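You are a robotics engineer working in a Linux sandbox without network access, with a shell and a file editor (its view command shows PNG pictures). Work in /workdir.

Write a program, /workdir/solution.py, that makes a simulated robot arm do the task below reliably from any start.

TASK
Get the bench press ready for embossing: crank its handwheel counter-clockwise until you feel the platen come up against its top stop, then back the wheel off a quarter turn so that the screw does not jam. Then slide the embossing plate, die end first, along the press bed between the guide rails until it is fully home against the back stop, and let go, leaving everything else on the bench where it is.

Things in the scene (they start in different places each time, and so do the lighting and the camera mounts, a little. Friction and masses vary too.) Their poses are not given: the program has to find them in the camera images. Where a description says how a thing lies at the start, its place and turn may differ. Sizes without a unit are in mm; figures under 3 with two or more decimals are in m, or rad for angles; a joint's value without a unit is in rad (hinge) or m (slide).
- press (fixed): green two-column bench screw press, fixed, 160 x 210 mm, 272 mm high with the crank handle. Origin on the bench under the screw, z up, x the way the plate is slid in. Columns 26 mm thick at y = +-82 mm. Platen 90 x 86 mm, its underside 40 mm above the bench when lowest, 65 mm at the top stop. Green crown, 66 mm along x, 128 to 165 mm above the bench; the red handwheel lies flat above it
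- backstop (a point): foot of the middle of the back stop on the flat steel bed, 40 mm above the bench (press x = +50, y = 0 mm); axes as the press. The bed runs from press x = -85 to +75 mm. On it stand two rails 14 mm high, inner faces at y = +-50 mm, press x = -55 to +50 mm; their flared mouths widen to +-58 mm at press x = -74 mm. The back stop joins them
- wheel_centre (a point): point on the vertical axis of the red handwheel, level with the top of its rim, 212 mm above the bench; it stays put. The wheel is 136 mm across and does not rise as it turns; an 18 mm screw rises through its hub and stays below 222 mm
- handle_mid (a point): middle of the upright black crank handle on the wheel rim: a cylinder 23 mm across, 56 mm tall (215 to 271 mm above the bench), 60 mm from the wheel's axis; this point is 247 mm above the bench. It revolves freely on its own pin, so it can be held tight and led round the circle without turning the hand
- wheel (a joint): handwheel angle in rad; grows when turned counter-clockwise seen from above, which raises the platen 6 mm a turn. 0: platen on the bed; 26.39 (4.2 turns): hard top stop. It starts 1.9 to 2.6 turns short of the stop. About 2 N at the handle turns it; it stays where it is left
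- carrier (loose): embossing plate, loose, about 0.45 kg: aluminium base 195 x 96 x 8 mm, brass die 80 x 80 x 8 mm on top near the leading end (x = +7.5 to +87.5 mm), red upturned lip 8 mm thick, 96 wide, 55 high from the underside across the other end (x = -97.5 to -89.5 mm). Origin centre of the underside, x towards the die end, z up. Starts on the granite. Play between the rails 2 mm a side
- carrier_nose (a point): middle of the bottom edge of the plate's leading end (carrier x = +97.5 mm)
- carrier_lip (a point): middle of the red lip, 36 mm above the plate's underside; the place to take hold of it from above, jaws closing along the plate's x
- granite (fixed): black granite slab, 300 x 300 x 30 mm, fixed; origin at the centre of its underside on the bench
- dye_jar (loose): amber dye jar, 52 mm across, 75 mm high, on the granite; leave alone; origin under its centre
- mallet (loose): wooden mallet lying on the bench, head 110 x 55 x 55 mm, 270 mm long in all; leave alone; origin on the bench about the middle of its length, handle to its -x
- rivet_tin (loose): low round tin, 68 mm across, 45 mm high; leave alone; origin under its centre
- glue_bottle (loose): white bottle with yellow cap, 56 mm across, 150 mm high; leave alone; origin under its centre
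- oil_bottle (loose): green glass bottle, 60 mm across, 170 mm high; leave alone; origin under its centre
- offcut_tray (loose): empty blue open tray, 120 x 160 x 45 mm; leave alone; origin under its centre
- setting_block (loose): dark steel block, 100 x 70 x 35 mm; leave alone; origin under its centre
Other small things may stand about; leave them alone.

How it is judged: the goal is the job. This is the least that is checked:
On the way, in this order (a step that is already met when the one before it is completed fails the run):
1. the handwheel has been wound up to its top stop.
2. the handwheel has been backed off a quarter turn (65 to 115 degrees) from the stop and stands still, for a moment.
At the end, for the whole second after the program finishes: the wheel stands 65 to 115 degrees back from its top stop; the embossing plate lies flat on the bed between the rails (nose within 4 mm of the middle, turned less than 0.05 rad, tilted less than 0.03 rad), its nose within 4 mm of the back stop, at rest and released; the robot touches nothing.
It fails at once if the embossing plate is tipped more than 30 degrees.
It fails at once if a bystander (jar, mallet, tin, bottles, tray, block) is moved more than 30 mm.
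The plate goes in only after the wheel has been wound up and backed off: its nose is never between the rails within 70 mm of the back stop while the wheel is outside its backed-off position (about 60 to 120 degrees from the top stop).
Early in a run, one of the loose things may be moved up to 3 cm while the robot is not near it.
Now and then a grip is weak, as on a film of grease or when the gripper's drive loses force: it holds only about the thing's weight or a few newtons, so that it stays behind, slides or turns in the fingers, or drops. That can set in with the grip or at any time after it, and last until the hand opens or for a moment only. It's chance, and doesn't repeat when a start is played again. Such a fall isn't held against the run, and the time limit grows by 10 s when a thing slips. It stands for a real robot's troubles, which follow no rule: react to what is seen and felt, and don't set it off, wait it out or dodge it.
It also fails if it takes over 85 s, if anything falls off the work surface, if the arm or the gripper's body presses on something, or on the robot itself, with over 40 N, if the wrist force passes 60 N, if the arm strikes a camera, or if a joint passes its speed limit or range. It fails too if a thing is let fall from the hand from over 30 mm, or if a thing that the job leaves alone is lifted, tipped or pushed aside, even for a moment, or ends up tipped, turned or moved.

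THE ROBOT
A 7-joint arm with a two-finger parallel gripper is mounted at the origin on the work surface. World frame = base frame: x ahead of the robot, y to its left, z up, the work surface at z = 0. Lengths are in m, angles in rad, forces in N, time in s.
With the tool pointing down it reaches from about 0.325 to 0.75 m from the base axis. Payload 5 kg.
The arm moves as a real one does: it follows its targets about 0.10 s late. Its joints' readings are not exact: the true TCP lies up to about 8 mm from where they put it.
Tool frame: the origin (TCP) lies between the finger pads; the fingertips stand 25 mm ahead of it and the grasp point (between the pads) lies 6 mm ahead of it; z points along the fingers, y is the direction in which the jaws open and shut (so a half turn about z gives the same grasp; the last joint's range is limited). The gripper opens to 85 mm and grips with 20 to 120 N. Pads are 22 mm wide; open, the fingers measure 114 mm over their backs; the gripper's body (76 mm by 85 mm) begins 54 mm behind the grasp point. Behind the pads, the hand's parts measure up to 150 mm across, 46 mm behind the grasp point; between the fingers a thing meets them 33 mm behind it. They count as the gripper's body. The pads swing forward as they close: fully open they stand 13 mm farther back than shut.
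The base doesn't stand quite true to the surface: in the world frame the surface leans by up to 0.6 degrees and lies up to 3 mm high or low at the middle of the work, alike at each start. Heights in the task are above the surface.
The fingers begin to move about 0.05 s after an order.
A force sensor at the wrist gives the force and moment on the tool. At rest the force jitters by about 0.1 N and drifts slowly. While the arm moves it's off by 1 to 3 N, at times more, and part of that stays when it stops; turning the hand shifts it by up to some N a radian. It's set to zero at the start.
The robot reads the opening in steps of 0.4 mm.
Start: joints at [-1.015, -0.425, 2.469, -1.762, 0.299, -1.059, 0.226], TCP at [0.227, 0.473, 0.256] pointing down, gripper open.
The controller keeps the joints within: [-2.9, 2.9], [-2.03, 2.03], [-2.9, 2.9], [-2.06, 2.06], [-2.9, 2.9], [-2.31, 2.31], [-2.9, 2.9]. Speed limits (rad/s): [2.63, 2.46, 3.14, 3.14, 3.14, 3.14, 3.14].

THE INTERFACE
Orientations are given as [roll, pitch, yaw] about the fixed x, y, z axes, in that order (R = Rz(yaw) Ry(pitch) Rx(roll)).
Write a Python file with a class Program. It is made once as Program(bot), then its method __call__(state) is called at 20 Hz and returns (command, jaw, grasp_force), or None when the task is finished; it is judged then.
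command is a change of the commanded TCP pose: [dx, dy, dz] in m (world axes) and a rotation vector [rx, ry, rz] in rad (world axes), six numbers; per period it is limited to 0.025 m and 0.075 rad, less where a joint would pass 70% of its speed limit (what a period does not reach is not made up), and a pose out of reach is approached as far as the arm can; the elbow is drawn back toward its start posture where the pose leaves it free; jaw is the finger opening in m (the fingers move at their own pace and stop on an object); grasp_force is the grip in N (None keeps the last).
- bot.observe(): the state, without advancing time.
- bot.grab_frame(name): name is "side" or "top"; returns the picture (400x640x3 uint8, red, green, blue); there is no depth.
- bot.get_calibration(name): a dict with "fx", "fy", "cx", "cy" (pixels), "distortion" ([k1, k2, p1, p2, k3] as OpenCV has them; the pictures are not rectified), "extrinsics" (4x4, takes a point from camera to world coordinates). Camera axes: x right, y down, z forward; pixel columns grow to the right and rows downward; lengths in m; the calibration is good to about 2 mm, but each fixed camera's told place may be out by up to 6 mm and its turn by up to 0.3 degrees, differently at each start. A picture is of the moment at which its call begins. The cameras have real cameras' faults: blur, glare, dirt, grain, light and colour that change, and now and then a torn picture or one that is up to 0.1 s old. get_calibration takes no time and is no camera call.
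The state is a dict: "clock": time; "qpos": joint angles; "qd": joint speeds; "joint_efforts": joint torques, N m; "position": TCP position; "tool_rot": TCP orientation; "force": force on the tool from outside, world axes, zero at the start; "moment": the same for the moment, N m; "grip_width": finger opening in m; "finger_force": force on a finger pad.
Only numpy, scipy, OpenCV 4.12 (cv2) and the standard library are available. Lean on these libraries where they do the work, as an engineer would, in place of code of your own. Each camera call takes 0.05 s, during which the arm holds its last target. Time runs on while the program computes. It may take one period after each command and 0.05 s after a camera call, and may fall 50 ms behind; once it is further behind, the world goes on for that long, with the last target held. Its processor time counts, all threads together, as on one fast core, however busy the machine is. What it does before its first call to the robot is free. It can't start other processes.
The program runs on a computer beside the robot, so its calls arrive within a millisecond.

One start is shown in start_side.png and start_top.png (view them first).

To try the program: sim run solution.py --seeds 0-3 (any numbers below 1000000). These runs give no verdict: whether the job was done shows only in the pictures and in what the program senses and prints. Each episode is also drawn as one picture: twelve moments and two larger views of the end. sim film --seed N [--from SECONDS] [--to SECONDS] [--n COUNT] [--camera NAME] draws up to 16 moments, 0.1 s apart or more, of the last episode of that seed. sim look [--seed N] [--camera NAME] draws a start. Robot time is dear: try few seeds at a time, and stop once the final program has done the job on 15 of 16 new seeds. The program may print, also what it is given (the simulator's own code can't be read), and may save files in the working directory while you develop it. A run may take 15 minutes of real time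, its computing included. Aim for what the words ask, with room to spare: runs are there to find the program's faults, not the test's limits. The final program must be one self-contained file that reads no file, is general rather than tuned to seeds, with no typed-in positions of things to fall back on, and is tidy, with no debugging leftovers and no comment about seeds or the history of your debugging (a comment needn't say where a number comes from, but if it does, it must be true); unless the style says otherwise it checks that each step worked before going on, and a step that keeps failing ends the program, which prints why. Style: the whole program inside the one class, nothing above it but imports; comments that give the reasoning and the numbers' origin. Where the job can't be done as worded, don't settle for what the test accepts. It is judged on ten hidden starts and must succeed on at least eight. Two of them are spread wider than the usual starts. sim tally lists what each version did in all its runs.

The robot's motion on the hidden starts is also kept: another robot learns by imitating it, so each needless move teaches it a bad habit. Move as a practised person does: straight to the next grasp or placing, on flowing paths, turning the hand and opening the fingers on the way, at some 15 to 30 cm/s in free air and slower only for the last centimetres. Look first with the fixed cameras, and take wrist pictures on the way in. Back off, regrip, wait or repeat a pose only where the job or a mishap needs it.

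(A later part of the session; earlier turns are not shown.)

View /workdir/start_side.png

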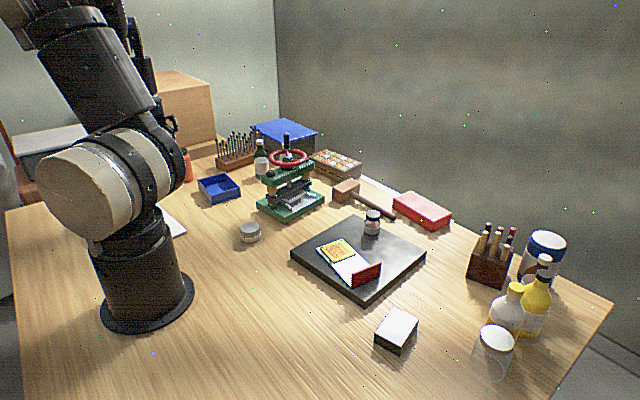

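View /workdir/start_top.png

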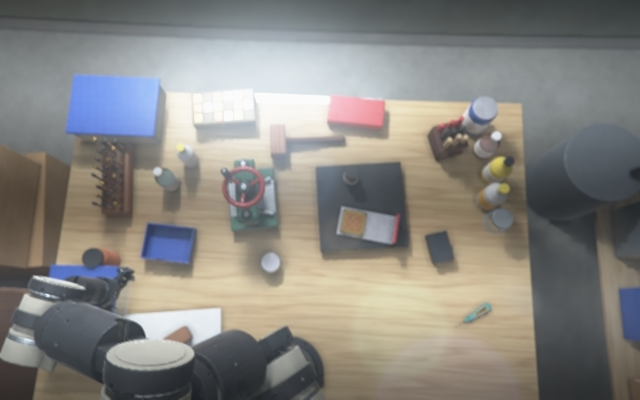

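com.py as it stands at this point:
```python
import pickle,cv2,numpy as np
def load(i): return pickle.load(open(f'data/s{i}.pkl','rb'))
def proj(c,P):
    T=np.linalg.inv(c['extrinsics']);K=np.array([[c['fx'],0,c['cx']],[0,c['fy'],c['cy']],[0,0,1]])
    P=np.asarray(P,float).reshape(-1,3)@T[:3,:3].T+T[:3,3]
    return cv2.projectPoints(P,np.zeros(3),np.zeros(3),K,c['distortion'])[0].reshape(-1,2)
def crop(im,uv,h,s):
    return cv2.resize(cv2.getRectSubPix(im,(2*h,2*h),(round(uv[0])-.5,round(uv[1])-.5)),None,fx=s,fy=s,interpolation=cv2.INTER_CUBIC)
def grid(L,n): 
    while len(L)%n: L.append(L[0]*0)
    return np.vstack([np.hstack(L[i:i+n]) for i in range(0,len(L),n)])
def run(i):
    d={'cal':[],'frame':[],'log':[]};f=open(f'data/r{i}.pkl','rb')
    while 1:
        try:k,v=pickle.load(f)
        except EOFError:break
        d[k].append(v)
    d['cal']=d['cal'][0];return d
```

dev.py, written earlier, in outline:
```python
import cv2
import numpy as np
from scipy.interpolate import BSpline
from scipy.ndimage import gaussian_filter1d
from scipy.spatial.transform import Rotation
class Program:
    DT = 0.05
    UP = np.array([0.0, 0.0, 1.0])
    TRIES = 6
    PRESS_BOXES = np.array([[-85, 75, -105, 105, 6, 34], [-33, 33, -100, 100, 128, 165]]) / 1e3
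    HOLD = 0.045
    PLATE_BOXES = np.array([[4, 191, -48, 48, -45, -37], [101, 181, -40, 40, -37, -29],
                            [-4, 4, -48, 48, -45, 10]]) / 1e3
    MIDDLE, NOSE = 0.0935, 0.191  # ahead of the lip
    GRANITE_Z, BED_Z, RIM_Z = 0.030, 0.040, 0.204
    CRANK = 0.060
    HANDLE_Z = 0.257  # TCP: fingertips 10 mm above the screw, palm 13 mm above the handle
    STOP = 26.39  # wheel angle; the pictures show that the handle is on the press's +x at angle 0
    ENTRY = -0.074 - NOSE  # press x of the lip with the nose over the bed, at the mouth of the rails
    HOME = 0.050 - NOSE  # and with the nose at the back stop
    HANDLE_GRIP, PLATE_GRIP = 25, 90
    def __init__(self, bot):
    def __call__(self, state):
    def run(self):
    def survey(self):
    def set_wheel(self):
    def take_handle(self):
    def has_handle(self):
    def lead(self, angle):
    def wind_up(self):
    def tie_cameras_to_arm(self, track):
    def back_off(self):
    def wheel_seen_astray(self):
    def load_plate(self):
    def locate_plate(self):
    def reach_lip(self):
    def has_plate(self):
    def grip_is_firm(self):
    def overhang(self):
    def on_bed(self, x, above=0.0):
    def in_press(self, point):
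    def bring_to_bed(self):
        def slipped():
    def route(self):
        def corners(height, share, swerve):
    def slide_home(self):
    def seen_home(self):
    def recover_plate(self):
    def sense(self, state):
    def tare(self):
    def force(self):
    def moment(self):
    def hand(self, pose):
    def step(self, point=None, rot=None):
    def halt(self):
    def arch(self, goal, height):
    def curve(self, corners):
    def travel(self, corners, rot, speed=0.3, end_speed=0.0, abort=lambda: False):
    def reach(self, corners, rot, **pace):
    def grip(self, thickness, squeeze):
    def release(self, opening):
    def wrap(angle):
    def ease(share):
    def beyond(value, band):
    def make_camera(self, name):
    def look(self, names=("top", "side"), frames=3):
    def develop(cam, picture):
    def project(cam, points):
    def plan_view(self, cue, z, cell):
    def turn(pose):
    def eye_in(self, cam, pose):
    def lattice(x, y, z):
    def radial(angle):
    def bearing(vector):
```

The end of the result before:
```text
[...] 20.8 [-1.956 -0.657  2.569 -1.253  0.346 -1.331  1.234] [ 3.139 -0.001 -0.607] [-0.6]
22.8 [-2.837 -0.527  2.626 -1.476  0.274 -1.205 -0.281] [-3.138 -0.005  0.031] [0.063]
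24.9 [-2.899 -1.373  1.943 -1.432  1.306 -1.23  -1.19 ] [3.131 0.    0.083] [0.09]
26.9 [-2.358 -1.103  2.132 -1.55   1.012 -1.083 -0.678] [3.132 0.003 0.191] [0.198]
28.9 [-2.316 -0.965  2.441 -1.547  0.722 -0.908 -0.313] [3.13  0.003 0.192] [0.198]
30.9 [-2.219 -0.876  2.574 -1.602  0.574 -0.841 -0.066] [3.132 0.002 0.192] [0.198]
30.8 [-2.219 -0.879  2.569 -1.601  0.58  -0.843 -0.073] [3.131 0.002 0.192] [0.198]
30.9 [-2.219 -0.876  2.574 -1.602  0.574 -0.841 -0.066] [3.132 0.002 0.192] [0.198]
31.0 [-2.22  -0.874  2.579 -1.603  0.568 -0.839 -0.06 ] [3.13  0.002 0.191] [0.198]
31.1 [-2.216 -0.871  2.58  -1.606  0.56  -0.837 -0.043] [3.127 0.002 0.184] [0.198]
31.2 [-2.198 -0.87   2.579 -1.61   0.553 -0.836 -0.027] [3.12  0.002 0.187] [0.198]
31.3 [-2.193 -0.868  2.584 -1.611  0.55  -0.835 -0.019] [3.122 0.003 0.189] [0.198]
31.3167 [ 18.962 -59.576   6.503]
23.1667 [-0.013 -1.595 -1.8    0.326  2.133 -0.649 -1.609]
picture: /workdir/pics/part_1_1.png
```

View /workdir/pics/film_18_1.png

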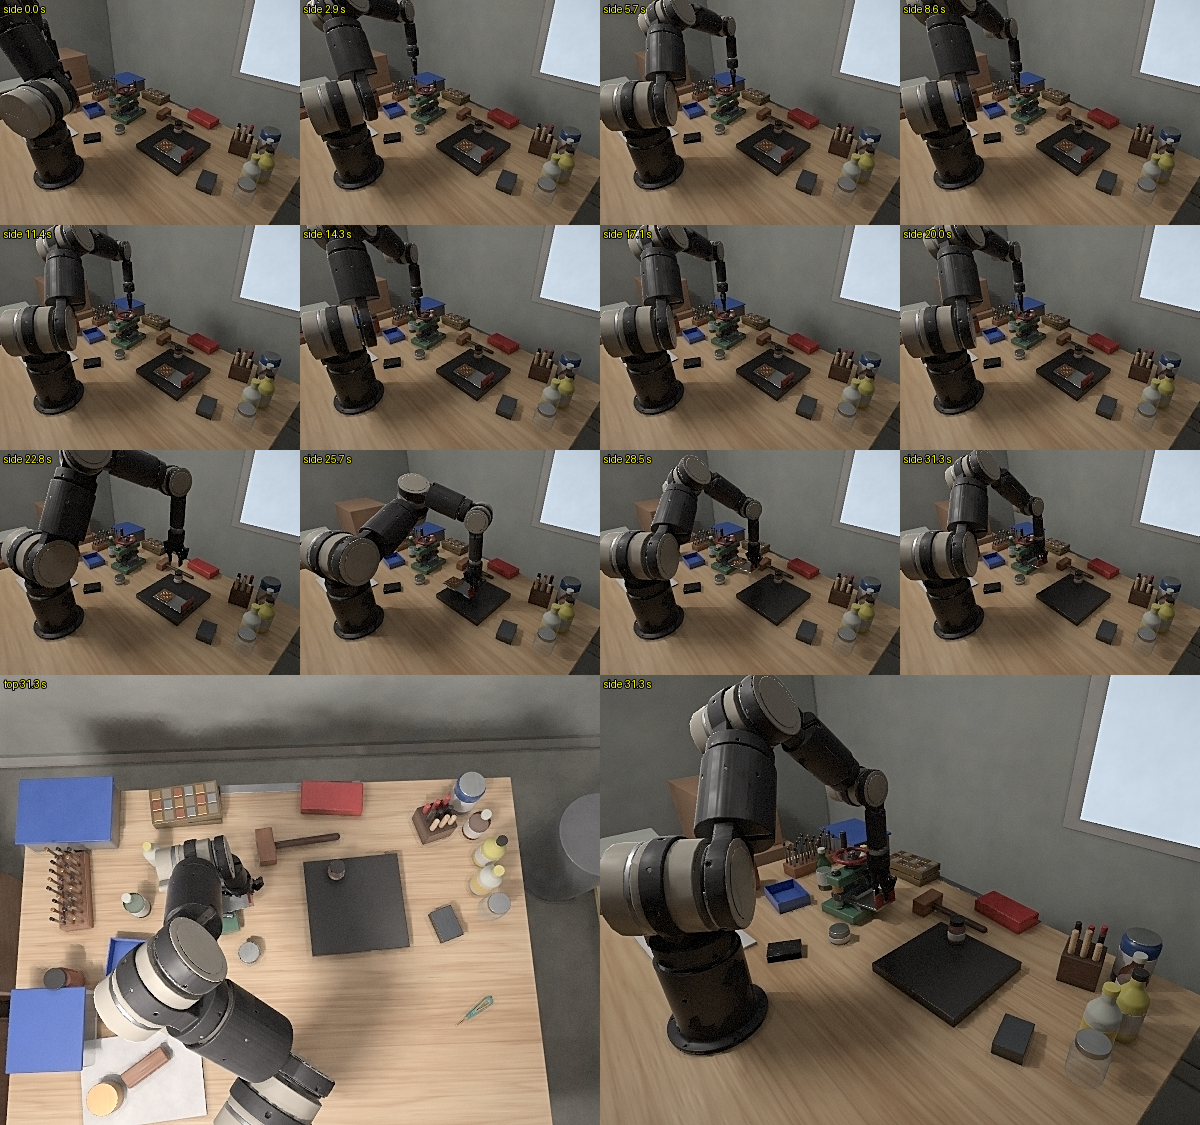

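```bash
cd /workdir; cat > kin.py <<'E'
from com import *
from scipy.spatial.transform import Rotation as R
import itertools
np.set_printoptions(precision=4,suppress=True,linewidth=200)
L=(run(0)['log']+run(1)['log'])[::5];q=np.array([l['qpos'] for l in L]);p=np.array([l['position'] for l in L]);Rt=R.from_euler('xyz',[l['tool_rot'] for l in L])
best=[]
for ax in itertools.product('xy',repeat=3):
 for sg in itertools.product((1,-1),repeat=7):
    r=R.identity(len(q));Rs=[]
    for i in range(7): r=r*R.from_euler('z' if i%2==0 else ax[i//2],sg[i]*q[:,i]);Rs.append(r)
    d=r.inv()*Rt;e=(d*d[0].inv()).magnitude().max()
    if e<.02:
        A=np.concatenate([np.tile(np.eye(3),(len(q),1,1))]+[Rs[i].as_matrix()[:,:,k] for i,k in((0,[0,1]),(2,[0,1,2]),(4,[0,1,2]),(6,[2]))],2).reshape(len(q)*3,-1)
        x=np.linalg.lstsq(A,p.ravel(),rcond=1e-5)[0];print(ax,sg,e,np.abs(A@x-p.ravel()).max(),x,d[0].as_rotvec())
E
python3 kin.py
```

```text
('y', 'y', 'y') (1, 1, 1, -1, 1, -1, 1) 1.0396994725139593e-15 8.881784197001252e-16 [-0.     -0.      0.3626 -0.      0.1105  0.     -0.0957  0.4212 -0.     -0.0692  0.3402  0.3479] [ 0.     -0.     -3.1414]
```

```bash
cd /workdir; cat > kin2.py <<'E'
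import numpy as np
from scipy.spatial.transform import Rotation as R
from scipy.optimize import minimize
np.set_printoptions(precision=3,suppress=True,linewidth=200)
OFF=np.array([[0,.1105,0],[0,0,0],[0,-.0957,.4212],[0,0,0],[0,-.0692,.3402],[0,0,0],[0,0,.3479]]);SG=[1,1,1,-1,1,-1,1]
LIM=np.array([2.9,2.03,2.9,2.06,2.9,2.31,2.9])
def fk(q):
    r=np.eye(3);p=np.array([0,0,.3626])
    for i in range(7):
        c,s=np.cos(q[i]),np.sin(SG[i]*q[i])
        r=r@(np.array([[c,-s,0],[s,c,0],[0,0,1]]) if i%2==0 else np.array([[c,0,s],[0,1,0],[-s,0,c]]));p=p+r@OFF[i]
    return p,r
if __name__=='__main__':
 for z in(.075,.15,.25,.34):
  for x in(.33,.4,.5,.6):
    q0=np.array([-2.89,-1.2,2.1,-1.4,1.1,-1.1,-1])
    s=minimize(lambda q:fk(q)[0][1],q0,bounds=list(zip(-LIM,LIM)),constraints={'type':'eq','fun':lambda q:np.r_[fk(q)[0][[0,2]]-[x,z],fk(q)[1][:2,2]]})
    print(z,x,round(s.fun,3),s.x)
E
python3 kin2.py
python3 - <<'E'
import numpy as np
for x,y,a in [(.543,-.237,1.306),(.499,-.293,1.655),(.549,-.259,1.28),(.567,-.313,1.604),(.509,-.291,1.328),(.396,-.265,1.308),(.463,-.252,1.8),(.538,-.179,1.528),(.5,-.214,1.453),(.551,-.272,1.346),(.411,-.259,1.468),(.565,-.234,1.49)]: print(round(x-.0935*np.cos(a),3),round(y-.0935*np.sin(a),3))
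E
```

```text
0.075 0.33 -0.358 [-2.9   -1.268  1.959 -1.916  1.393 -1.115 -1.   ]
0.075 0.4 -0.37 [-2.9   -1.323  1.939 -1.715  1.361 -1.18  -1.   ]
0.075 0.5 -0.365 [-2.9   -1.372  1.942 -1.432  1.309 -1.24  -1.   ]
0.075 0.6 -0.332 [-2.9   -1.401  1.983 -1.134  1.23  -1.28  -1.   ]
0.15 0.33 -0.377 [-2.9   -0.985  2.012 -1.86   1.054 -1.049 -1.   ]
0.15 0.4 -0.381 [-2.9   -1.095  1.981 -1.671  1.095 -1.161 -1.   ]
0.15 0.5 -0.369 [-2.9   -1.197  1.973 -1.396  1.112 -1.271 -1.   ]
0.15 0.6 -0.331 [-2.9   -1.261  2.009 -1.101  1.086 -1.347 -1.   ]
0.25 0.33 -0.404 [-2.9   -0.723  2.028 -1.725  0.706 -1.155 -1.   ]
0.25 0.4 -0.396 [-2.9   -0.858  2.007 -1.557  0.806 -1.255 -1.   ]
0.25 0.5 -0.371 [-2.9   -0.998  2.005 -1.298  0.89  -1.375 -1.   ]
0.25 0.6 -0.321 [-2.9   -1.094  2.048 -1.004  0.916 -1.472 -1.   ]
0.34 0.33 -0.418 [-2.9   -0.572  2.024 -1.553  0.523 -1.347 -1.   ]
0.34 0.4 -0.401 [-2.9   -0.706  2.019 -1.404  0.633 -1.42  -1.   ]
0.34 0.5 -0.363 [-2.9   -0.855  2.033 -1.159  0.743 -1.525 -1.   ]
0.34 0.6 -0.299 [-2.9   -0.967  2.101 -0.862  0.791 -1.624 -1.   ]
0.519 -0.327
0.507 -0.386
0.522 -0.349
0.57 -0.406
0.487 -0.382
0.372 -0.355
0.484 -0.343
0.534 -0.272
0.489 -0.307
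0.53 -0.363
0.401 -0.352
0.557 -0.327
```

```bash
cd /workdir; export OMP_NUM_THREADS=1; cat > kin3.py <<'E'
from com import *
from kin2 import *
Q0=np.array([-1.015,-0.425,2.469,-1.762,0.299,-1.059,0.226])
def fkj(q):
    r=np.eye(3);p=np.array([0,0,.3626]);A=[];O=[]
    for i in range(7):
        c,s=np.cos(q[i]),np.sin(SG[i]*q[i]);A.append(SG[i]*r[:,2-i%2]);O.append(p)
        r=r@(np.array([[c,-s,0],[s,c,0],[0,0,1]]) if i%2==0 else np.array([[c,0,s],[0,1,0],[-s,0,c]]));p=p+r@OFF[i]
    A=np.array(A);return p,r*[-1,-1,1],np.c_[np.cross(A,p-np.array(O)),A].T
def ik(q,P,Rm,k,W=np.ones(7)):
    for it in range(3):
        p,r,J=fkj(q);e=np.r_[P-p,cv2.Rodrigues(Rm@r.T)[0].ravel()];Ji=J.T@np.linalg.inv(J@J.T+1e-5*np.eye(6))
        d=W*(Q0-q)*k*(it==0);q=np.clip(q+Ji@(e-J@d)+d,-LIM,LIM)
    return q
if __name__=='__main__':
  L=[l for l in run(0)['log'] if l['clock']<21.8];t=np.array([l['clock'] for l in L]);Q=np.array([l['qpos'] for l in L])
  Qs=np.array([np.interp(t+.145,t,c) for c in Q.T]).T
  for W in (np.ones(7),np.eye(7)[2],np.r_[0,np.ones(6)],np.r_[np.ones(6),0],np.r_[0,np.ones(5),0]):
   for k in(0,.003,.01,.02,.05,.1,.3):
    q=Q0.copy();S=[]
    for l in L: q=ik(q,l['aim'],R.from_euler('xyz',l['aimrot']).as_matrix(),k,W);S.append(q)
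    print(W,k,np.abs(S-Qs)[:-4].max(0),np.abs(S-Qs)[:-4,0].mean().round(4))
E
python3 kin3.py
```

```text
[1. 1. 1. 1. 1. 1. 1.] 0 [0.116 0.18  0.324 0.031 0.265 0.061 0.273] 0.0839
[1. 1. 1. 1. 1. 1. 1.] 0.003 [0.115 0.173 0.314 0.029 0.256 0.058 0.263] 0.0825
[1. 1. 1. 1. 1. 1. 1.] 0.01 [0.116 0.171 0.314 0.028 0.255 0.056 0.263] 0.082
[1. 1. 1. 1. 1. 1. 1.] 0.02 [0.116 0.173 0.317 0.029 0.258 0.057 0.266] 0.082
[1. 1. 1. 1. 1. 1. 1.] 0.05 [0.118 0.175 0.319 0.029 0.261 0.058 0.269] 0.0822
[1. 1. 1. 1. 1. 1. 1.] 0.1 [0.121 0.175 0.32  0.029 0.261 0.058 0.269] 0.0824
[1. 1. 1. 1. 1. 1. 1.] 0.3 [0.124 0.176 0.32  0.029 0.262 0.059 0.27 ] 0.0826
[0. 0. 1. 0. 0. 0. 0.] 0 [0.116 0.18  0.324 0.031 0.265 0.061 0.273] 0.0839
[0. 0. 1. 0. 0. 0. 0.] 0.003 [0.106 0.156 0.286 0.025 0.233 0.052 0.24 ] 0.0748
[0. 0. 1. 0. 0. 0. 0.] 0.01 [0.087 0.117 0.23  0.019 0.184 0.039 0.185] 0.0571
[0. 0. 1. 0. 0. 0. 0.] 0.02 [0.071 0.087 0.18  0.014 0.14  0.028 0.139] 0.042
[0. 0. 1. 0. 0. 0. 0.] 0.05 [0.046 0.051 0.111 0.009 0.085 0.017 0.082] 0.0286
[0. 0. 1. 0. 0. 0. 0.] 0.1 [0.048 0.056 0.114 0.01  0.089 0.016 0.081] 0.0272
[0. 0. 1. 0. 0. 0. 0.] 0.3 [0.074 0.095 0.2   0.011 0.13  0.021 0.133] 0.0296
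[0. 1. 1. 1. 1. 1. 1.] 0 [0.116 0.18  0.324 0.031 0.265 0.061 0.273] 0.0839
[0. 1. 1. 1. 1. 1. 1.] 0.003 [0.107 0.159 0.29  0.026 0.237 0.052 0.245] 0.0771
[0. 1. 1. 1. 1. 1. 1.] 0.01 [0.101 0.138 0.263 0.022 0.208 0.041 0.217] 0.0715
[0. 1. 1. 1. 1. 1. 1.] 0.02 [0.102 0.137 0.267 0.022 0.21  0.04  0.219] 0.0695
[0. 1. 1. 1. 1. 1. 1.] 0.05 [0.105 0.145 0.278 0.023 0.22  0.043 0.229] 0.0683
[0. 1. 1. 1. 1. 1. 1.] 0.1 [0.106 0.147 0.281 0.024 0.223 0.044 0.232] 0.068
[0. 1. 1. 1. 1. 1. 1.] 0.3 [0.106 0.148 0.282 0.024 0.225 0.045 0.233] 0.0676
[1. 1. 1. 1. 1. 1. 0.] 0 [0.116 0.18  0.324 0.031 0.265 0.061 0.273] 0.0839
[1. 1. 1. 1. 1. 1. 0.] 0.003 [0.095 0.132 0.252 0.02  0.202 0.044 0.207] 0.0667
[1. 1. 1. 1. 1. 1. 0.] 0.01 [0.074 0.084 0.175 0.013 0.136 0.026 0.138] 0.0522
[1. 1. 1. 1. 1. 1. 0.] 0.02 [0.073 0.075 0.161 0.011 0.121 0.021 0.122] 0.0477
[1. 1. 1. 1. 1. 1. 0.] 0.05 [0.09  0.077 0.197 0.01  0.138 0.021 0.128] 0.0463
[1. 1. 1. 1. 1. 1. 0.] 0.1 [0.105 0.096 0.237 0.01  0.169 0.021 0.157] 0.048
[1. 1. 1. 1. 1. 1. 0.] 0.3 [0.117 0.114 0.273 0.011 0.198 0.027 0.183] 0.0502
[0. 1. 1. 1. 1. 1. 0.] 0 [0.116 0.18  0.324 0.031 0.265 0.061 0.273] 0.0839
[0. 1. 1. 1. 1. 1. 0.] 0.003 [0.089 0.117 0.23  0.018 0.184 0.039 0.186] 0.0565
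[0. 1. 1. 1. 1. 1. 0.] 0.01 [0.047 0.051 0.111 0.009 0.084 0.017 0.083] 0.0205
[0. 1. 1. 1. 1. 1. 0.] 0.02 [0.01  0.011 0.022 0.009 0.016 0.009 0.016] 0.0037
[0. 1. 1. 1. 1. 1. 0.] 0.05 [0.031 0.034 0.082 0.012 0.063 0.02  0.046] 0.0081
[0. 1. 1. 1. 1. 1. 0.] 0.1 [0.048 0.063 0.139 0.012 0.1   0.023 0.083] 0.0116
[0. 1. 1. 1. 1. 1. 0.] 0.3 [0.066 0.093 0.206 0.012 0.14  0.024 0.129] 0.0154
```

```bash
cd /workdir; export OMP_NUM_THREADS=1; cat > kin4.py <<'E'
from kin3 import *
from dev import Program
W=np.r_[0,np.ones(5),0]
class Sim(Program):
    def __init__(s,q):
        s.q=q.copy();p,r,_=fkj(q);s.aim=p;s.aim_rot=R.from_matrix(r);s.speed=0;s.jaw=s.squeeze=0;s.state=s.zero={'force':np.zeros(3)};s.Q=[q]
    def go(s,*a,**k):
        s.Q=[s.q];s.err=0
        for _ in s.travel(*a,**k):
            s.q=ik(s.q,s.aim,s.aim_rot.as_matrix(),.021,W);s.Q.append(s.q);s.err=max(s.err,np.linalg.norm(fkj(s.q)[0]-s.aim))
        s.Q=np.array(s.Q);return (np.abs(np.diff(s.Q,axis=0))/.05/[2.63,2.46,3.14,3.14,3.14,3.14,3.14]).max()
U=Program.UP
if __name__=='__main__':
 q=np.array([-2.12,-.74,2.58,-1.25,.39,-1.26,1.04])
 for g in([.5,-.39,.075],[.57,-.41,.075],[.38,-.38,.075]):
  g=np.array(g);print(g)
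  for z in(.32,.22):
   for az in(-10,-30,-45):
    for r in(.46,.42,.38,.34):
      s=Sim(q);over=np.r_[s.aim[:2],.322];via=r*s.radial(np.radians(az))+z*U
      v=s.go([over,over+.15*(via-over),via+.25*(over-via),via,via+.25*(g+.12*U-via),g+.12*U,g+.04*U,g],s.hand([0,0,0,0,0,1.5]))
      print(z,az,r,'v %.2f T %.1f err %.3f q1min %.2f'%(v,len(s.Q)*.05,s.err,s.Q[:,0].min()),s.q)
E
python3 kin4.py
```

```text
[ 0.5   -0.39   0.075]
0.32 -10 0.46 v 0.55 T 3.8 err 0.068 q1min -2.90 [-2.9   -1.144  2.289 -1.414  0.939 -1.015 -0.842]
0.32 -10 0.42 v 1.25 T 3.9 err 0.067 q1min -2.90 [-2.9   -1.144  2.289 -1.414  0.939 -1.015 -0.842]
0.32 -10 0.38 v 1.10 T 4.0 err 0.067 q1min -2.90 [-2.9   -1.145  2.288 -1.414  0.94  -1.015 -0.843]
0.32 -10 0.34 v 0.66 T 4.2 err 0.071 q1min -2.90 [-2.9   -1.145  2.289 -1.414  0.939 -1.015 -0.842]
0.32 -30 0.46 v 0.47 T 3.9 err 0.067 q1min -2.90 [-2.9   -1.144  2.29  -1.414  0.938 -1.015 -0.842]
0.32 -30 0.42 v 1.34 T 4.0 err 0.002 q1min -2.24 [-1.34   0.961  1.261 -1.683 -0.964 -1.253  0.216]
0.32 -30 0.38 v 1.33 T 4.1 err 0.066 q1min -2.90 [-2.9   -1.145  2.289 -1.414  0.939 -1.015 -0.843]
0.32 -30 0.34 v 0.63 T 4.2 err 0.070 q1min -2.90 [-2.9   -1.145  2.289 -1.414  0.939 -1.015 -0.843]
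0.32 -45 0.46 v 0.53 T 4.4 err 0.000 q1min -2.34 [-1.34   0.961  1.262 -1.683 -0.965 -1.254  0.216]
0.32 -45 0.42 v 1.06 T 4.4 err 0.020 q1min -2.44 [-1.339  0.96   1.26  -1.683 -0.964 -1.253  0.216]
0.32 -45 0.38 v 0.79 T 4.5 err 0.063 q1min -2.90 [-2.9   -1.147  2.286 -1.414  0.943 -1.017 -0.845]
0.32 -45 0.34 v 0.57 T 4.5 err 0.076 q1min -2.90 [-2.9   -1.146  2.286 -1.414  0.942 -1.017 -0.845]
0.22 -10 0.46 v 0.38 T 3.8 err 0.068 q1min -2.90 [-2.9   -1.145  2.289 -1.414  0.939 -1.015 -0.842]
0.22 -10 0.42 v 0.53 T 3.9 err 0.081 q1min -2.90 [-2.9   -1.144  2.289 -1.414  0.939 -1.015 -0.842]
0.22 -10 0.38 v 0.61 T 4.0 err 0.129 q1min -2.90 [-2.9   -1.144  2.289 -1.414  0.939 -1.015 -0.842]
0.22 -10 0.34 v 0.63 T 4.2 err 0.173 q1min -2.90 [-2.9   -1.145  2.289 -1.414  0.939 -1.015 -0.843]
0.22 -30 0.46 v 0.35 T 3.9 err 0.067 q1min -2.90 [-2.9   -1.144  2.289 -1.414  0.939 -1.015 -0.842]
0.22 -30 0.42 v 0.38 T 4.0 err 0.086 q1min -2.90 [-2.9   -1.145  2.289 -1.414  0.939 -1.015 -0.843]
0.22 -30 0.38 v 0.60 T 4.1 err 0.122 q1min -2.90 [-2.9   -1.145  2.289 -1.414  0.939 -1.015 -0.843]
0.22 -30 0.34 v 0.61 T 4.2 err 0.175 q1min -2.90 [-2.9   -1.145  2.288 -1.414  0.94  -1.016 -0.843]
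0.22 -45 0.46 v 0.39 T 4.4 err 0.061 q1min -2.90 [-2.9   -1.149  2.282 -1.413  0.947 -1.019 -0.847]
0.22 -45 0.42 v 0.47 T 4.4 err 0.093 q1min -2.90 [-2.9   -1.148  2.283 -1.414  0.945 -1.018 -0.846]
0.22 -45 0.38 v 0.59 T 4.5 err 0.135 q1min -2.90 [-2.9   -1.147  2.285 -1.414  0.944 -1.018 -0.846]
0.22 -45 0.34 v 0.58 T 4.5 err 0.182 q1min -2.90 [-2.9   -1.147  2.285 -1.414  0.944 -1.018 -0.846]
[ 0.57  -0.41   0.075]
0.32 -10 0.46 v 0.56 T 3.9 err 0.115 q1min -2.90 [-2.9   -1.288  2.204 -1.113  0.996 -1.174 -0.738]
0.32 -10 0.42 v 1.48 T 4.0 err 0.114 q1min -2.90 [-2.9   -1.288  2.204 -1.113  0.995 -1.174 -0.738]
0.32 -10 0.38 v 1.42 T 4.2 err 0.114 q1min -2.90 [-2.9   -1.288  2.204 -1.113  0.996 -1.174 -0.738]
0.32 -10 0.34 v 0.70 T 4.4 err 0.114 q1min -2.90 [-2.9   -1.288  2.203 -1.112  0.997 -1.175 -0.738]
0.32 -30 0.46 v 0.49 T 4.0 err 0.114 q1min -2.90 [-2.9   -1.288  2.204 -1.113  0.996 -1.175 -0.738]
0.32 -30 0.42 v 1.47 T 4.2 err 0.000 q1min -2.23 [-1.178  1.082  1.246 -1.342 -1.014 -1.401  0.105]
0.32 -30 0.38 v 1.25 T 4.3 err 0.113 q1min -2.90 [-2.9   -1.289  2.202 -1.112  0.998 -1.175 -0.739]
0.32 -30 0.34 v 0.65 T 4.5 err 0.113 q1min -2.90 [-2.9   -1.289  2.202 -1.112  0.998 -1.175 -0.739]
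0.32 -45 0.46 v 0.58 T 4.5 err 0.000 q1min -2.34 [-1.178  1.082  1.246 -1.342 -1.014 -1.401  0.105]
0.32 -45 0.42 v 1.00 T 4.6 err 0.020 q1min -2.43 [-1.177  1.082  1.244 -1.342 -1.013 -1.401  0.104]
0.32 -45 0.38 v 0.84 T 4.7 err 0.112 q1min -2.90 [-2.9   -1.291  2.199 -1.112  1.001 -1.177 -0.74 ]
0.32 -45 0.34 v 0.59 T 4.8 err 0.112 q1min -2.90 [-2.9   -1.29   2.199 -1.112  1.001 -1.177 -0.74 ]
0.22 -10 0.46 v 0.40 T 3.9 err 0.115 q1min -2.90 [-2.9   -1.288  2.204 -1.113  0.996 -1.174 -0.738]
0.22 -10 0.42 v 0.53 T 4.0 err 0.115 q1min -2.90 [-2.9   -1.287  2.205 -1.113  0.995 -1.174 -0.738]
0.22 -10 0.38 v 0.59 T 4.2 err 0.126 q1min -2.90 [-2.9   -1.288  2.205 -1.113  0.995 -1.174 -0.738]
0.22 -10 0.34 v 0.64 T 4.4 err 0.169 q1min -2.90 [-2.9   -1.288  2.203 -1.112  0.997 -1.175 -0.738]
0.22 -30 0.46 v 0.40 T 4.0 err 0.114 q1min -2.90 [-2.9   -1.288  2.203 -1.113  0.997 -1.175 -0.738]
0.22 -30 0.42 v 0.40 T 4.2 err 0.114 q1min -2.90 [-2.9   -1.289  2.202 -1.112  0.998 -1.175 -0.739]
0.22 -30 0.38 v 0.60 T 4.3 err 0.120 q1min -2.90 [-2.9   -1.289  2.203 -1.112  0.997 -1.175 -0.739]
0.22 -30 0.34 v 0.61 T 4.5 err 0.173 q1min -2.90 [-2.9   -1.289  2.202 -1.112  0.998 -1.175 -0.739]
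0.22 -45 0.46 v 0.38 T 4.5 err 0.111 q1min -2.90 [-2.9   -1.292  2.196 -1.111  1.004 -1.178 -0.742]
0.22 -45 0.42 v 0.47 T 4.6 err 0.111 q1min -2.90 [-2.9   -1.292  2.197 -1.112  1.003 -1.178 -0.741]
0.22 -45 0.38 v 0.59 T 4.7 err 0.134 q1min -2.90 [-2.9   -1.291  2.198 -1.112  1.002 -1.177 -0.741]
0.22 -45 0.34 v 0.58 T 4.8 err 0.181 q1min -2.90 [-2.9   -1.291  2.199 -1.112  1.001 -1.177 -0.741]
[ 0.38  -0.38   0.075]
0.32 -10 0.46 v 0.47 T 3.7 err 0.050 q1min -2.90 [-2.9   -0.964  2.357 -1.791  0.934 -0.807 -1.041]
0.32 -10 0.42 v 1.69 T 3.8 err 0.030 q1min -2.12 [-1.592  0.792  1.305 -2.06  -0.915 -1.048  0.256]
0.32 -10 0.38 v 0.75 T 3.9 err 0.059 q1min -2.90 [-2.9   -0.965  2.357 -1.79   0.934 -0.807 -1.041]
0.32 -10 0.34 v 0.63 T 4.0 err 0.088 q1min -2.90 [-2.9   -0.964  2.358 -1.791  0.933 -0.806 -1.04 ]
0.32 -30 0.46 v 0.51 T 3.8 err 0.051 q1min -2.90 [-2.9   -0.963  2.358 -1.791  0.932 -0.806 -1.039]
0.32 -30 0.42 v 1.14 T 3.8 err 0.012 q1min -2.28 [-1.596  0.795  1.311 -2.06  -0.918 -1.052  0.259]
0.32 -30 0.38 v 0.98 T 3.9 err 0.050 q1min -2.90 [-2.9   -0.964  2.358 -1.791  0.933 -0.806 -1.04 ]
0.32 -30 0.34 v 0.56 T 4.0 err 0.077 q1min -2.90 [-2.9   -0.963  2.359 -1.791  0.931 -0.806 -1.039]
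0.32 -45 0.46 v 0.47 T 4.1 err 0.006 q1min -2.35 [-1.596  0.795  1.312 -2.06  -0.918 -1.052  0.26 ]
0.32 -45 0.42 v 1.24 T 4.2 err 0.020 q1min -2.47 [-1.594  0.793  1.309 -2.06  -0.917 -1.05   0.258]
0.32 -45 0.38 v 0.68 T 4.2 err 0.051 q1min -2.90 [-2.9   -0.964  2.358 -1.791  0.933 -0.806 -1.04 ]
0.32 -45 0.34 v 0.56 T 4.2 err 0.079 q1min -2.90 [-2.9   -0.963  2.358 -1.791  0.932 -0.806 -1.039]
0.22 -10 0.46 v 0.36 T 3.7 err 0.050 q1min -2.90 [-2.9   -0.964  2.357 -1.791  0.934 -0.807 -1.041]
0.22 -10 0.42 v 0.44 T 3.8 err 0.096 q1min -2.90 [-2.9   -0.964  2.357 -1.791  0.934 -0.807 -1.041]
0.22 -10 0.38 v 0.66 T 3.9 err 0.136 q1min -2.90 [-2.9   -0.965  2.357 -1.79   0.934 -0.807 -1.041]
0.22 -10 0.34 v 0.63 T 4.0 err 0.182 q1min -2.90 [-2.9   -0.964  2.357 -1.791  0.934 -0.807 -1.041]
0.22 -30 0.46 v 0.39 T 3.7 err 0.050 q1min -2.90 [-2.9   -0.965  2.357 -1.79   0.934 -0.807 -1.041]
0.22 -30 0.42 v 0.44 T 3.8 err 0.088 q1min -2.90 [-2.9   -0.964  2.358 -1.791  0.933 -0.806 -1.04 ]
0.22 -30 0.38 v 0.60 T 3.9 err 0.127 q1min -2.90 [-2.9   -0.964  2.358 -1.791  0.933 -0.806 -1.04 ]
0.22 -30 0.34 v 0.61 T 4.0 err 0.180 q1min -2.90 [-2.9   -0.964  2.358 -1.791  0.933 -0.806 -1.04 ]
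0.22 -45 0.46 v 0.35 T 4.1 err 0.050 q1min -2.90 [-2.9   -0.965  2.356 -1.79   0.935 -0.808 -1.042]
0.22 -45 0.42 v 0.47 T 4.2 err 0.092 q1min -2.90 [-2.9   -0.965  2.356 -1.79   0.934 -0.807 -1.041]
0.22 -45 0.38 v 0.58 T 4.2 err 0.136 q1min -2.90 [-2.9   -0.965  2.357 -1.79   0.934 -0.807 -1.041]
0.22 -45 0.34 v 0.58 T 4.2 err 0.184 q1min -2.90 [-2.9   -0.964  2.357 -1.791  0.934 -0.807 -1.041]
```

```bash
cd /workdir; export OMP_NUM_THREADS=1; python3 - <<'E'
s=open('kin3.py').read()
a=s.index("def ik");b=s.index("if __name__")
s=s[:a]+'''def ik(q,P,Rm,k,W=np.ones(7)):
    for it in range(2):
        p,r,J=fkj(q);e=np.r_[P-p,cv2.Rodrigues(Rm@r.T)[0].ravel()];free=np.ones(7)
        for _ in range(2):
            d=free*W*(Q0-q)*k*(it==0);Jf=J*free
            n=q+Jf.T@np.linalg.solve(Jf@Jf.T+1e-4*np.eye(6),e-Jf@d)+d
            free=np.abs(n)<=LIM
            if free.all():break
        q=np.clip(n,-LIM,LIM)
    return q
'''+s[b:]
open('kin3.py','w').write(s)
E
cat > kin5.py <<'E'
from kin4 import *
from multiprocessing import Pool
q=np.array([-2.12,-.74,2.58,-1.25,.39,-1.26,1.04])
def f(a):
    g,z,a0,a1,r=a;g=np.array(g)
    s=Sim(q);over=np.r_[s.aim[:2],max(z,.322)];arc=r*s.radial(np.radians(np.linspace(a0,a1,3)))+z*U
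    v=s.go([over,over+.2*(arc[0]-over),*arc,g+.16*U,g+.04*U,g],s.hand([0,0,0,0,0,1.5]))
    return ('%.2f/%.1f'%(v,len(s.Q)*.05) if s.q[1]>0 and s.err<.003 else '   --   ')
RS=np.arange(.42,.505,.01)
print(RS)
with Pool(4) as P:
 for g in([.55,-.39,.075],):
  for z in(.28,.33,.40):
   for a0,a1 in((10,-15),(10,-30),(-5,-30),(-15,-35),(0,-40),(-20,-45)):
    print(z,'%3d %3d'%(a0,a1),*P.map(f,[(g,z,a0,a1,r) for r in RS]))
E
python3 kin5.py
```

```text
[0.42 0.43 0.44 0.45 0.46 0.47 0.48 0.49 0.5 ]
0.28  10 -15    --       --       --       --       --       --       --       --       --   
0.28  10 -30    --       --       --       --       --       --       --       --       --   
0.28  -5 -30    --       --       --       --       --       --       --       --       --   
0.28 -15 -35    --       --       --       --       --       --       --       --       --   
0.28   0 -40    --       --       --       --       --       --       --       --       --   
0.28 -20 -45    --       --       --       --       --       --       --       --       --   
0.33  10 -15 0.69/4.2 0.66/4.2 0.79/4.1 1.03/4.0    --       --       --       --       --   
0.33  10 -30 1.05/4.2 0.64/4.2 0.66/4.2 0.71/4.2 0.84/4.1 1.85/4.0    --       --       --   
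0.33  -5 -30 0.91/4.2 1.01/4.2 1.22/4.2 1.77/4.1    --       --       --       --       --   
0.33 -15 -35 1.17/4.4 1.38/4.3 1.68/4.2    --       --       --       --       --       --   
0.33   0 -40 1.46/4.4 0.77/4.4 0.77/4.3 0.77/4.3 0.79/4.2    --       --       --       --   
0.33 -20 -45 1.23/4.6 1.02/4.5 1.12/4.5 1.36/4.5    --       --       --       --       --   
0.4  10 -15 0.65/4.7 0.63/4.6 0.69/4.5 0.81/4.5 1.35/4.5    --       --       --       --   
0.4  10 -30 0.65/4.7 0.63/4.6 0.60/4.6 0.63/4.5 0.69/4.5 0.88/4.5    --       --       --   
0.4  -5 -30 0.78/4.7 0.86/4.6 0.99/4.5 1.26/4.5    --       --       --       --       --   
0.4 -15 -35 0.95/4.8 1.07/4.7 1.34/4.7 1.67/4.7    --       --       --       --       --   
0.4   0 -40 0.63/4.8 0.66/4.8 0.71/4.8 0.75/4.7 0.81/4.7 0.85/4.7 1.46/4.7    --       --   
0.4 -20 -45 0.83/5.0 0.91/5.0 1.00/5.0 1.12/4.9 1.36/4.9    --       --       --       --
```

```bash
cd /workdir; export OMP_NUM_THREADS=1; cat > kin6.py <<'E'
from kin4 import *
from multiprocessing import Pool
q=np.array([-2.12,-.74,2.58,-1.25,.39,-1.26,1.04])
def st(p):
    s=Sim(q);s.go([np.array([*p,.257])],s.aim_rot,speed=.03);return s.q
QS=[st(p) for p in((.58,.26),(.52,.35),(.65,.17),(.53,.16),(.63,.34))]
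def f(a,show=0):
    q,g,z,a0,a1,r,sp=a;g=np.array([*g,.075])
    s=Sim(q);over=np.r_[s.aim[:2],.325];arc=r*s.radial(np.radians(np.linspace(a0,a1,3)))+z*U
    v=s.go([over,over+.2*(arc[0]-over),*arc,g+.16*U,g+.04*U,g],s.hand([0,0,0,0,0,1.5]),speed=sp)
    if show:
        for x in s.Q[::4]: p=fkj(x)[0];print(x,p,np.hypot(*p[:2]).round(3))
    return (v if s.q[1]>0 and s.err<.003 else 9,len(s.Q)*.05)
f((QS[0],(.55,-.39),.38,10,-30,.44,.25),1)
RS=np.arange(.41,.465,.01);print(RS)
with Pool(4) as P:
  for z in(.35,.39,.43):
   for a0,a1 in((15,-30),(8,-30),(8,-20),(0,-35)):
    o=[]
    for r in RS:
        x=np.array(P.map(f,[(q,g,z,a0,a1,r,.25) for q in QS for g in((.6,-.36),(.4,-.42))]));o.append('%.2f/%.2f/%.1f'%(np.median(x[:,0]),x[:,0].max(),x[:,1].mean()))
    print(z,'%3d %3d'%(a0,a1),*o)
E
python3 kin6.py
```

```text
[-2.001 -0.718  2.595 -1.272  0.372 -1.252  1.168] [0.58  0.26  0.257] 0.636
[-2.    -0.706  2.589 -1.25   0.366 -1.285  1.173] [0.58  0.26  0.271] 0.635
[-1.995 -0.669  2.572 -1.202  0.352 -1.368  1.18 ] [0.577 0.256 0.307] 0.631
[-1.976 -0.613  2.556 -1.226  0.332 -1.398  1.175] [0.566 0.243 0.33 ] 0.616
[-1.923 -0.503  2.529 -1.366  0.29  -1.363  1.156] [0.542 0.213 0.339] 0.583
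[-1.846 -0.354  2.491 -1.525  0.22  -1.338  1.151] [0.512 0.175 0.35 ] 0.541
[-1.751 -0.172  2.46  -1.67   0.114 -1.341  1.185] [0.482 0.137 0.362] 0.501
[-1.704  0.039  2.503 -1.785 -0.021 -1.389  1.262] [0.457 0.095 0.371] 0.467
[-1.759  0.178  2.588 -1.849 -0.092 -1.447  1.266] [0.44  0.049 0.378] 0.442
[-1.828  0.245  2.601 -1.875 -0.124 -1.48   1.173] [0.433 0.    0.38 ] 0.433
[-1.89   0.283  2.572 -1.884 -0.15  -1.5    1.042] [ 0.431 -0.049  0.38 ] 0.433
[-1.957  0.32   2.551 -1.892 -0.175 -1.52   0.913] [ 0.422 -0.098  0.38 ] 0.433
[-2.031  0.357  2.536 -1.899 -0.2   -1.542  0.784] [ 0.408 -0.146  0.38 ] 0.433
[-2.065  0.364  2.443 -1.895 -0.23  -1.532  0.623] [ 0.402 -0.194  0.373] 0.446
[-1.966  0.338  2.18  -1.865 -0.277 -1.479  0.432] [ 0.415 -0.238  0.355] 0.478
[-1.748  0.422  1.888 -1.807 -0.401 -1.482  0.337] [ 0.439 -0.275  0.331] 0.518
[-1.586  0.556  1.725 -1.723 -0.55  -1.523  0.3  ] [ 0.467 -0.307  0.306] 0.559
[-1.467  0.679  1.615 -1.62  -0.679 -1.56   0.254] [ 0.496 -0.336  0.279] 0.599
[-1.372  0.79   1.529 -1.514 -0.789 -1.581  0.203] [ 0.523 -0.363  0.247] 0.637
[-1.301  0.888  1.458 -1.432 -0.88  -1.572  0.162] [ 0.544 -0.384  0.207] 0.666
[-1.276  0.951  1.398 -1.448 -0.933 -1.503  0.165] [ 0.55 -0.39  0.16] 0.674
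[-1.262  0.996  1.345 -1.482 -0.972 -1.431  0.18 ] [ 0.55  -0.39   0.118] 0.674
[-1.248  1.026  1.303 -1.496 -0.996 -1.383  0.187] [ 0.55  -0.39   0.091] 0.674
[-1.238  1.037  1.275 -1.498 -1.003 -1.356  0.187] [ 0.55  -0.39   0.078] 0.674
[0.41 0.42 0.43 0.44 0.45 0.46]
0.35  15 -30 0.56/0.74/4.8 0.55/0.72/4.8 0.55/0.67/4.8 0.57/0.68/4.8 0.53/0.76/4.7 0.53/0.92/4.7
0.35   8 -30 0.56/0.65/4.8 0.58/0.69/4.7 0.61/0.75/4.7 0.58/0.86/4.7 0.58/1.07/4.7 0.72/1.95/4.6
0.35   8 -20 0.57/0.70/4.7 0.61/0.79/4.6 0.61/0.93/4.6 0.60/1.24/4.6 0.68/9.00/4.6 1.21/9.00/4.5
0.35   0 -35 0.56/0.73/4.8 0.56/0.79/4.8 0.60/0.89/4.7 0.64/1.06/4.7 0.73/1.41/4.7 0.95/9.00/4.7
0.39  15 -30 0.56/0.68/4.9 0.54/0.68/4.9 0.53/0.67/4.9 0.53/0.61/4.8 0.53/0.67/4.8 0.51/0.77/4.8
0.39   8 -30 0.53/0.64/4.8 0.54/0.62/4.8 0.55/0.65/4.8 0.56/0.72/4.8 0.55/0.86/4.8 0.56/1.16/4.7
0.39   8 -20 0.54/0.64/4.7 0.55/0.67/4.7 0.57/0.77/4.7 0.57/0.97/4.7 0.57/1.44/4.6 0.73/9.00/4.6
0.39   0 -35 0.54/0.65/4.9 0.53/0.69/4.9 0.53/0.75/4.8 0.56/0.86/4.8 0.60/1.06/4.8 0.69/1.50/4.8
0.43  15 -30 0.53/0.63/5.0 0.52/0.60/5.0 0.50/0.58/5.0 0.50/0.56/5.0 0.50/0.58/5.0 0.47/0.66/4.9
0.43   8 -30 0.50/0.58/5.0 0.50/0.57/4.9 0.50/0.58/4.9 0.50/0.64/4.9 0.49/0.72/4.9 0.48/0.92/4.9
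0.43   8 -20 0.51/0.59/4.9 0.51/0.62/4.8 0.52/0.66/4.8 0.52/0.80/4.8 0.51/1.01/4.8 0.55/9.00/4.7
0.43   0 -35 0.50/0.59/5.0 0.49/0.62/5.0 0.49/0.66/5.0 0.49/0.74/4.9 0.52/0.87/4.9 0.57/1.07/4.9
```

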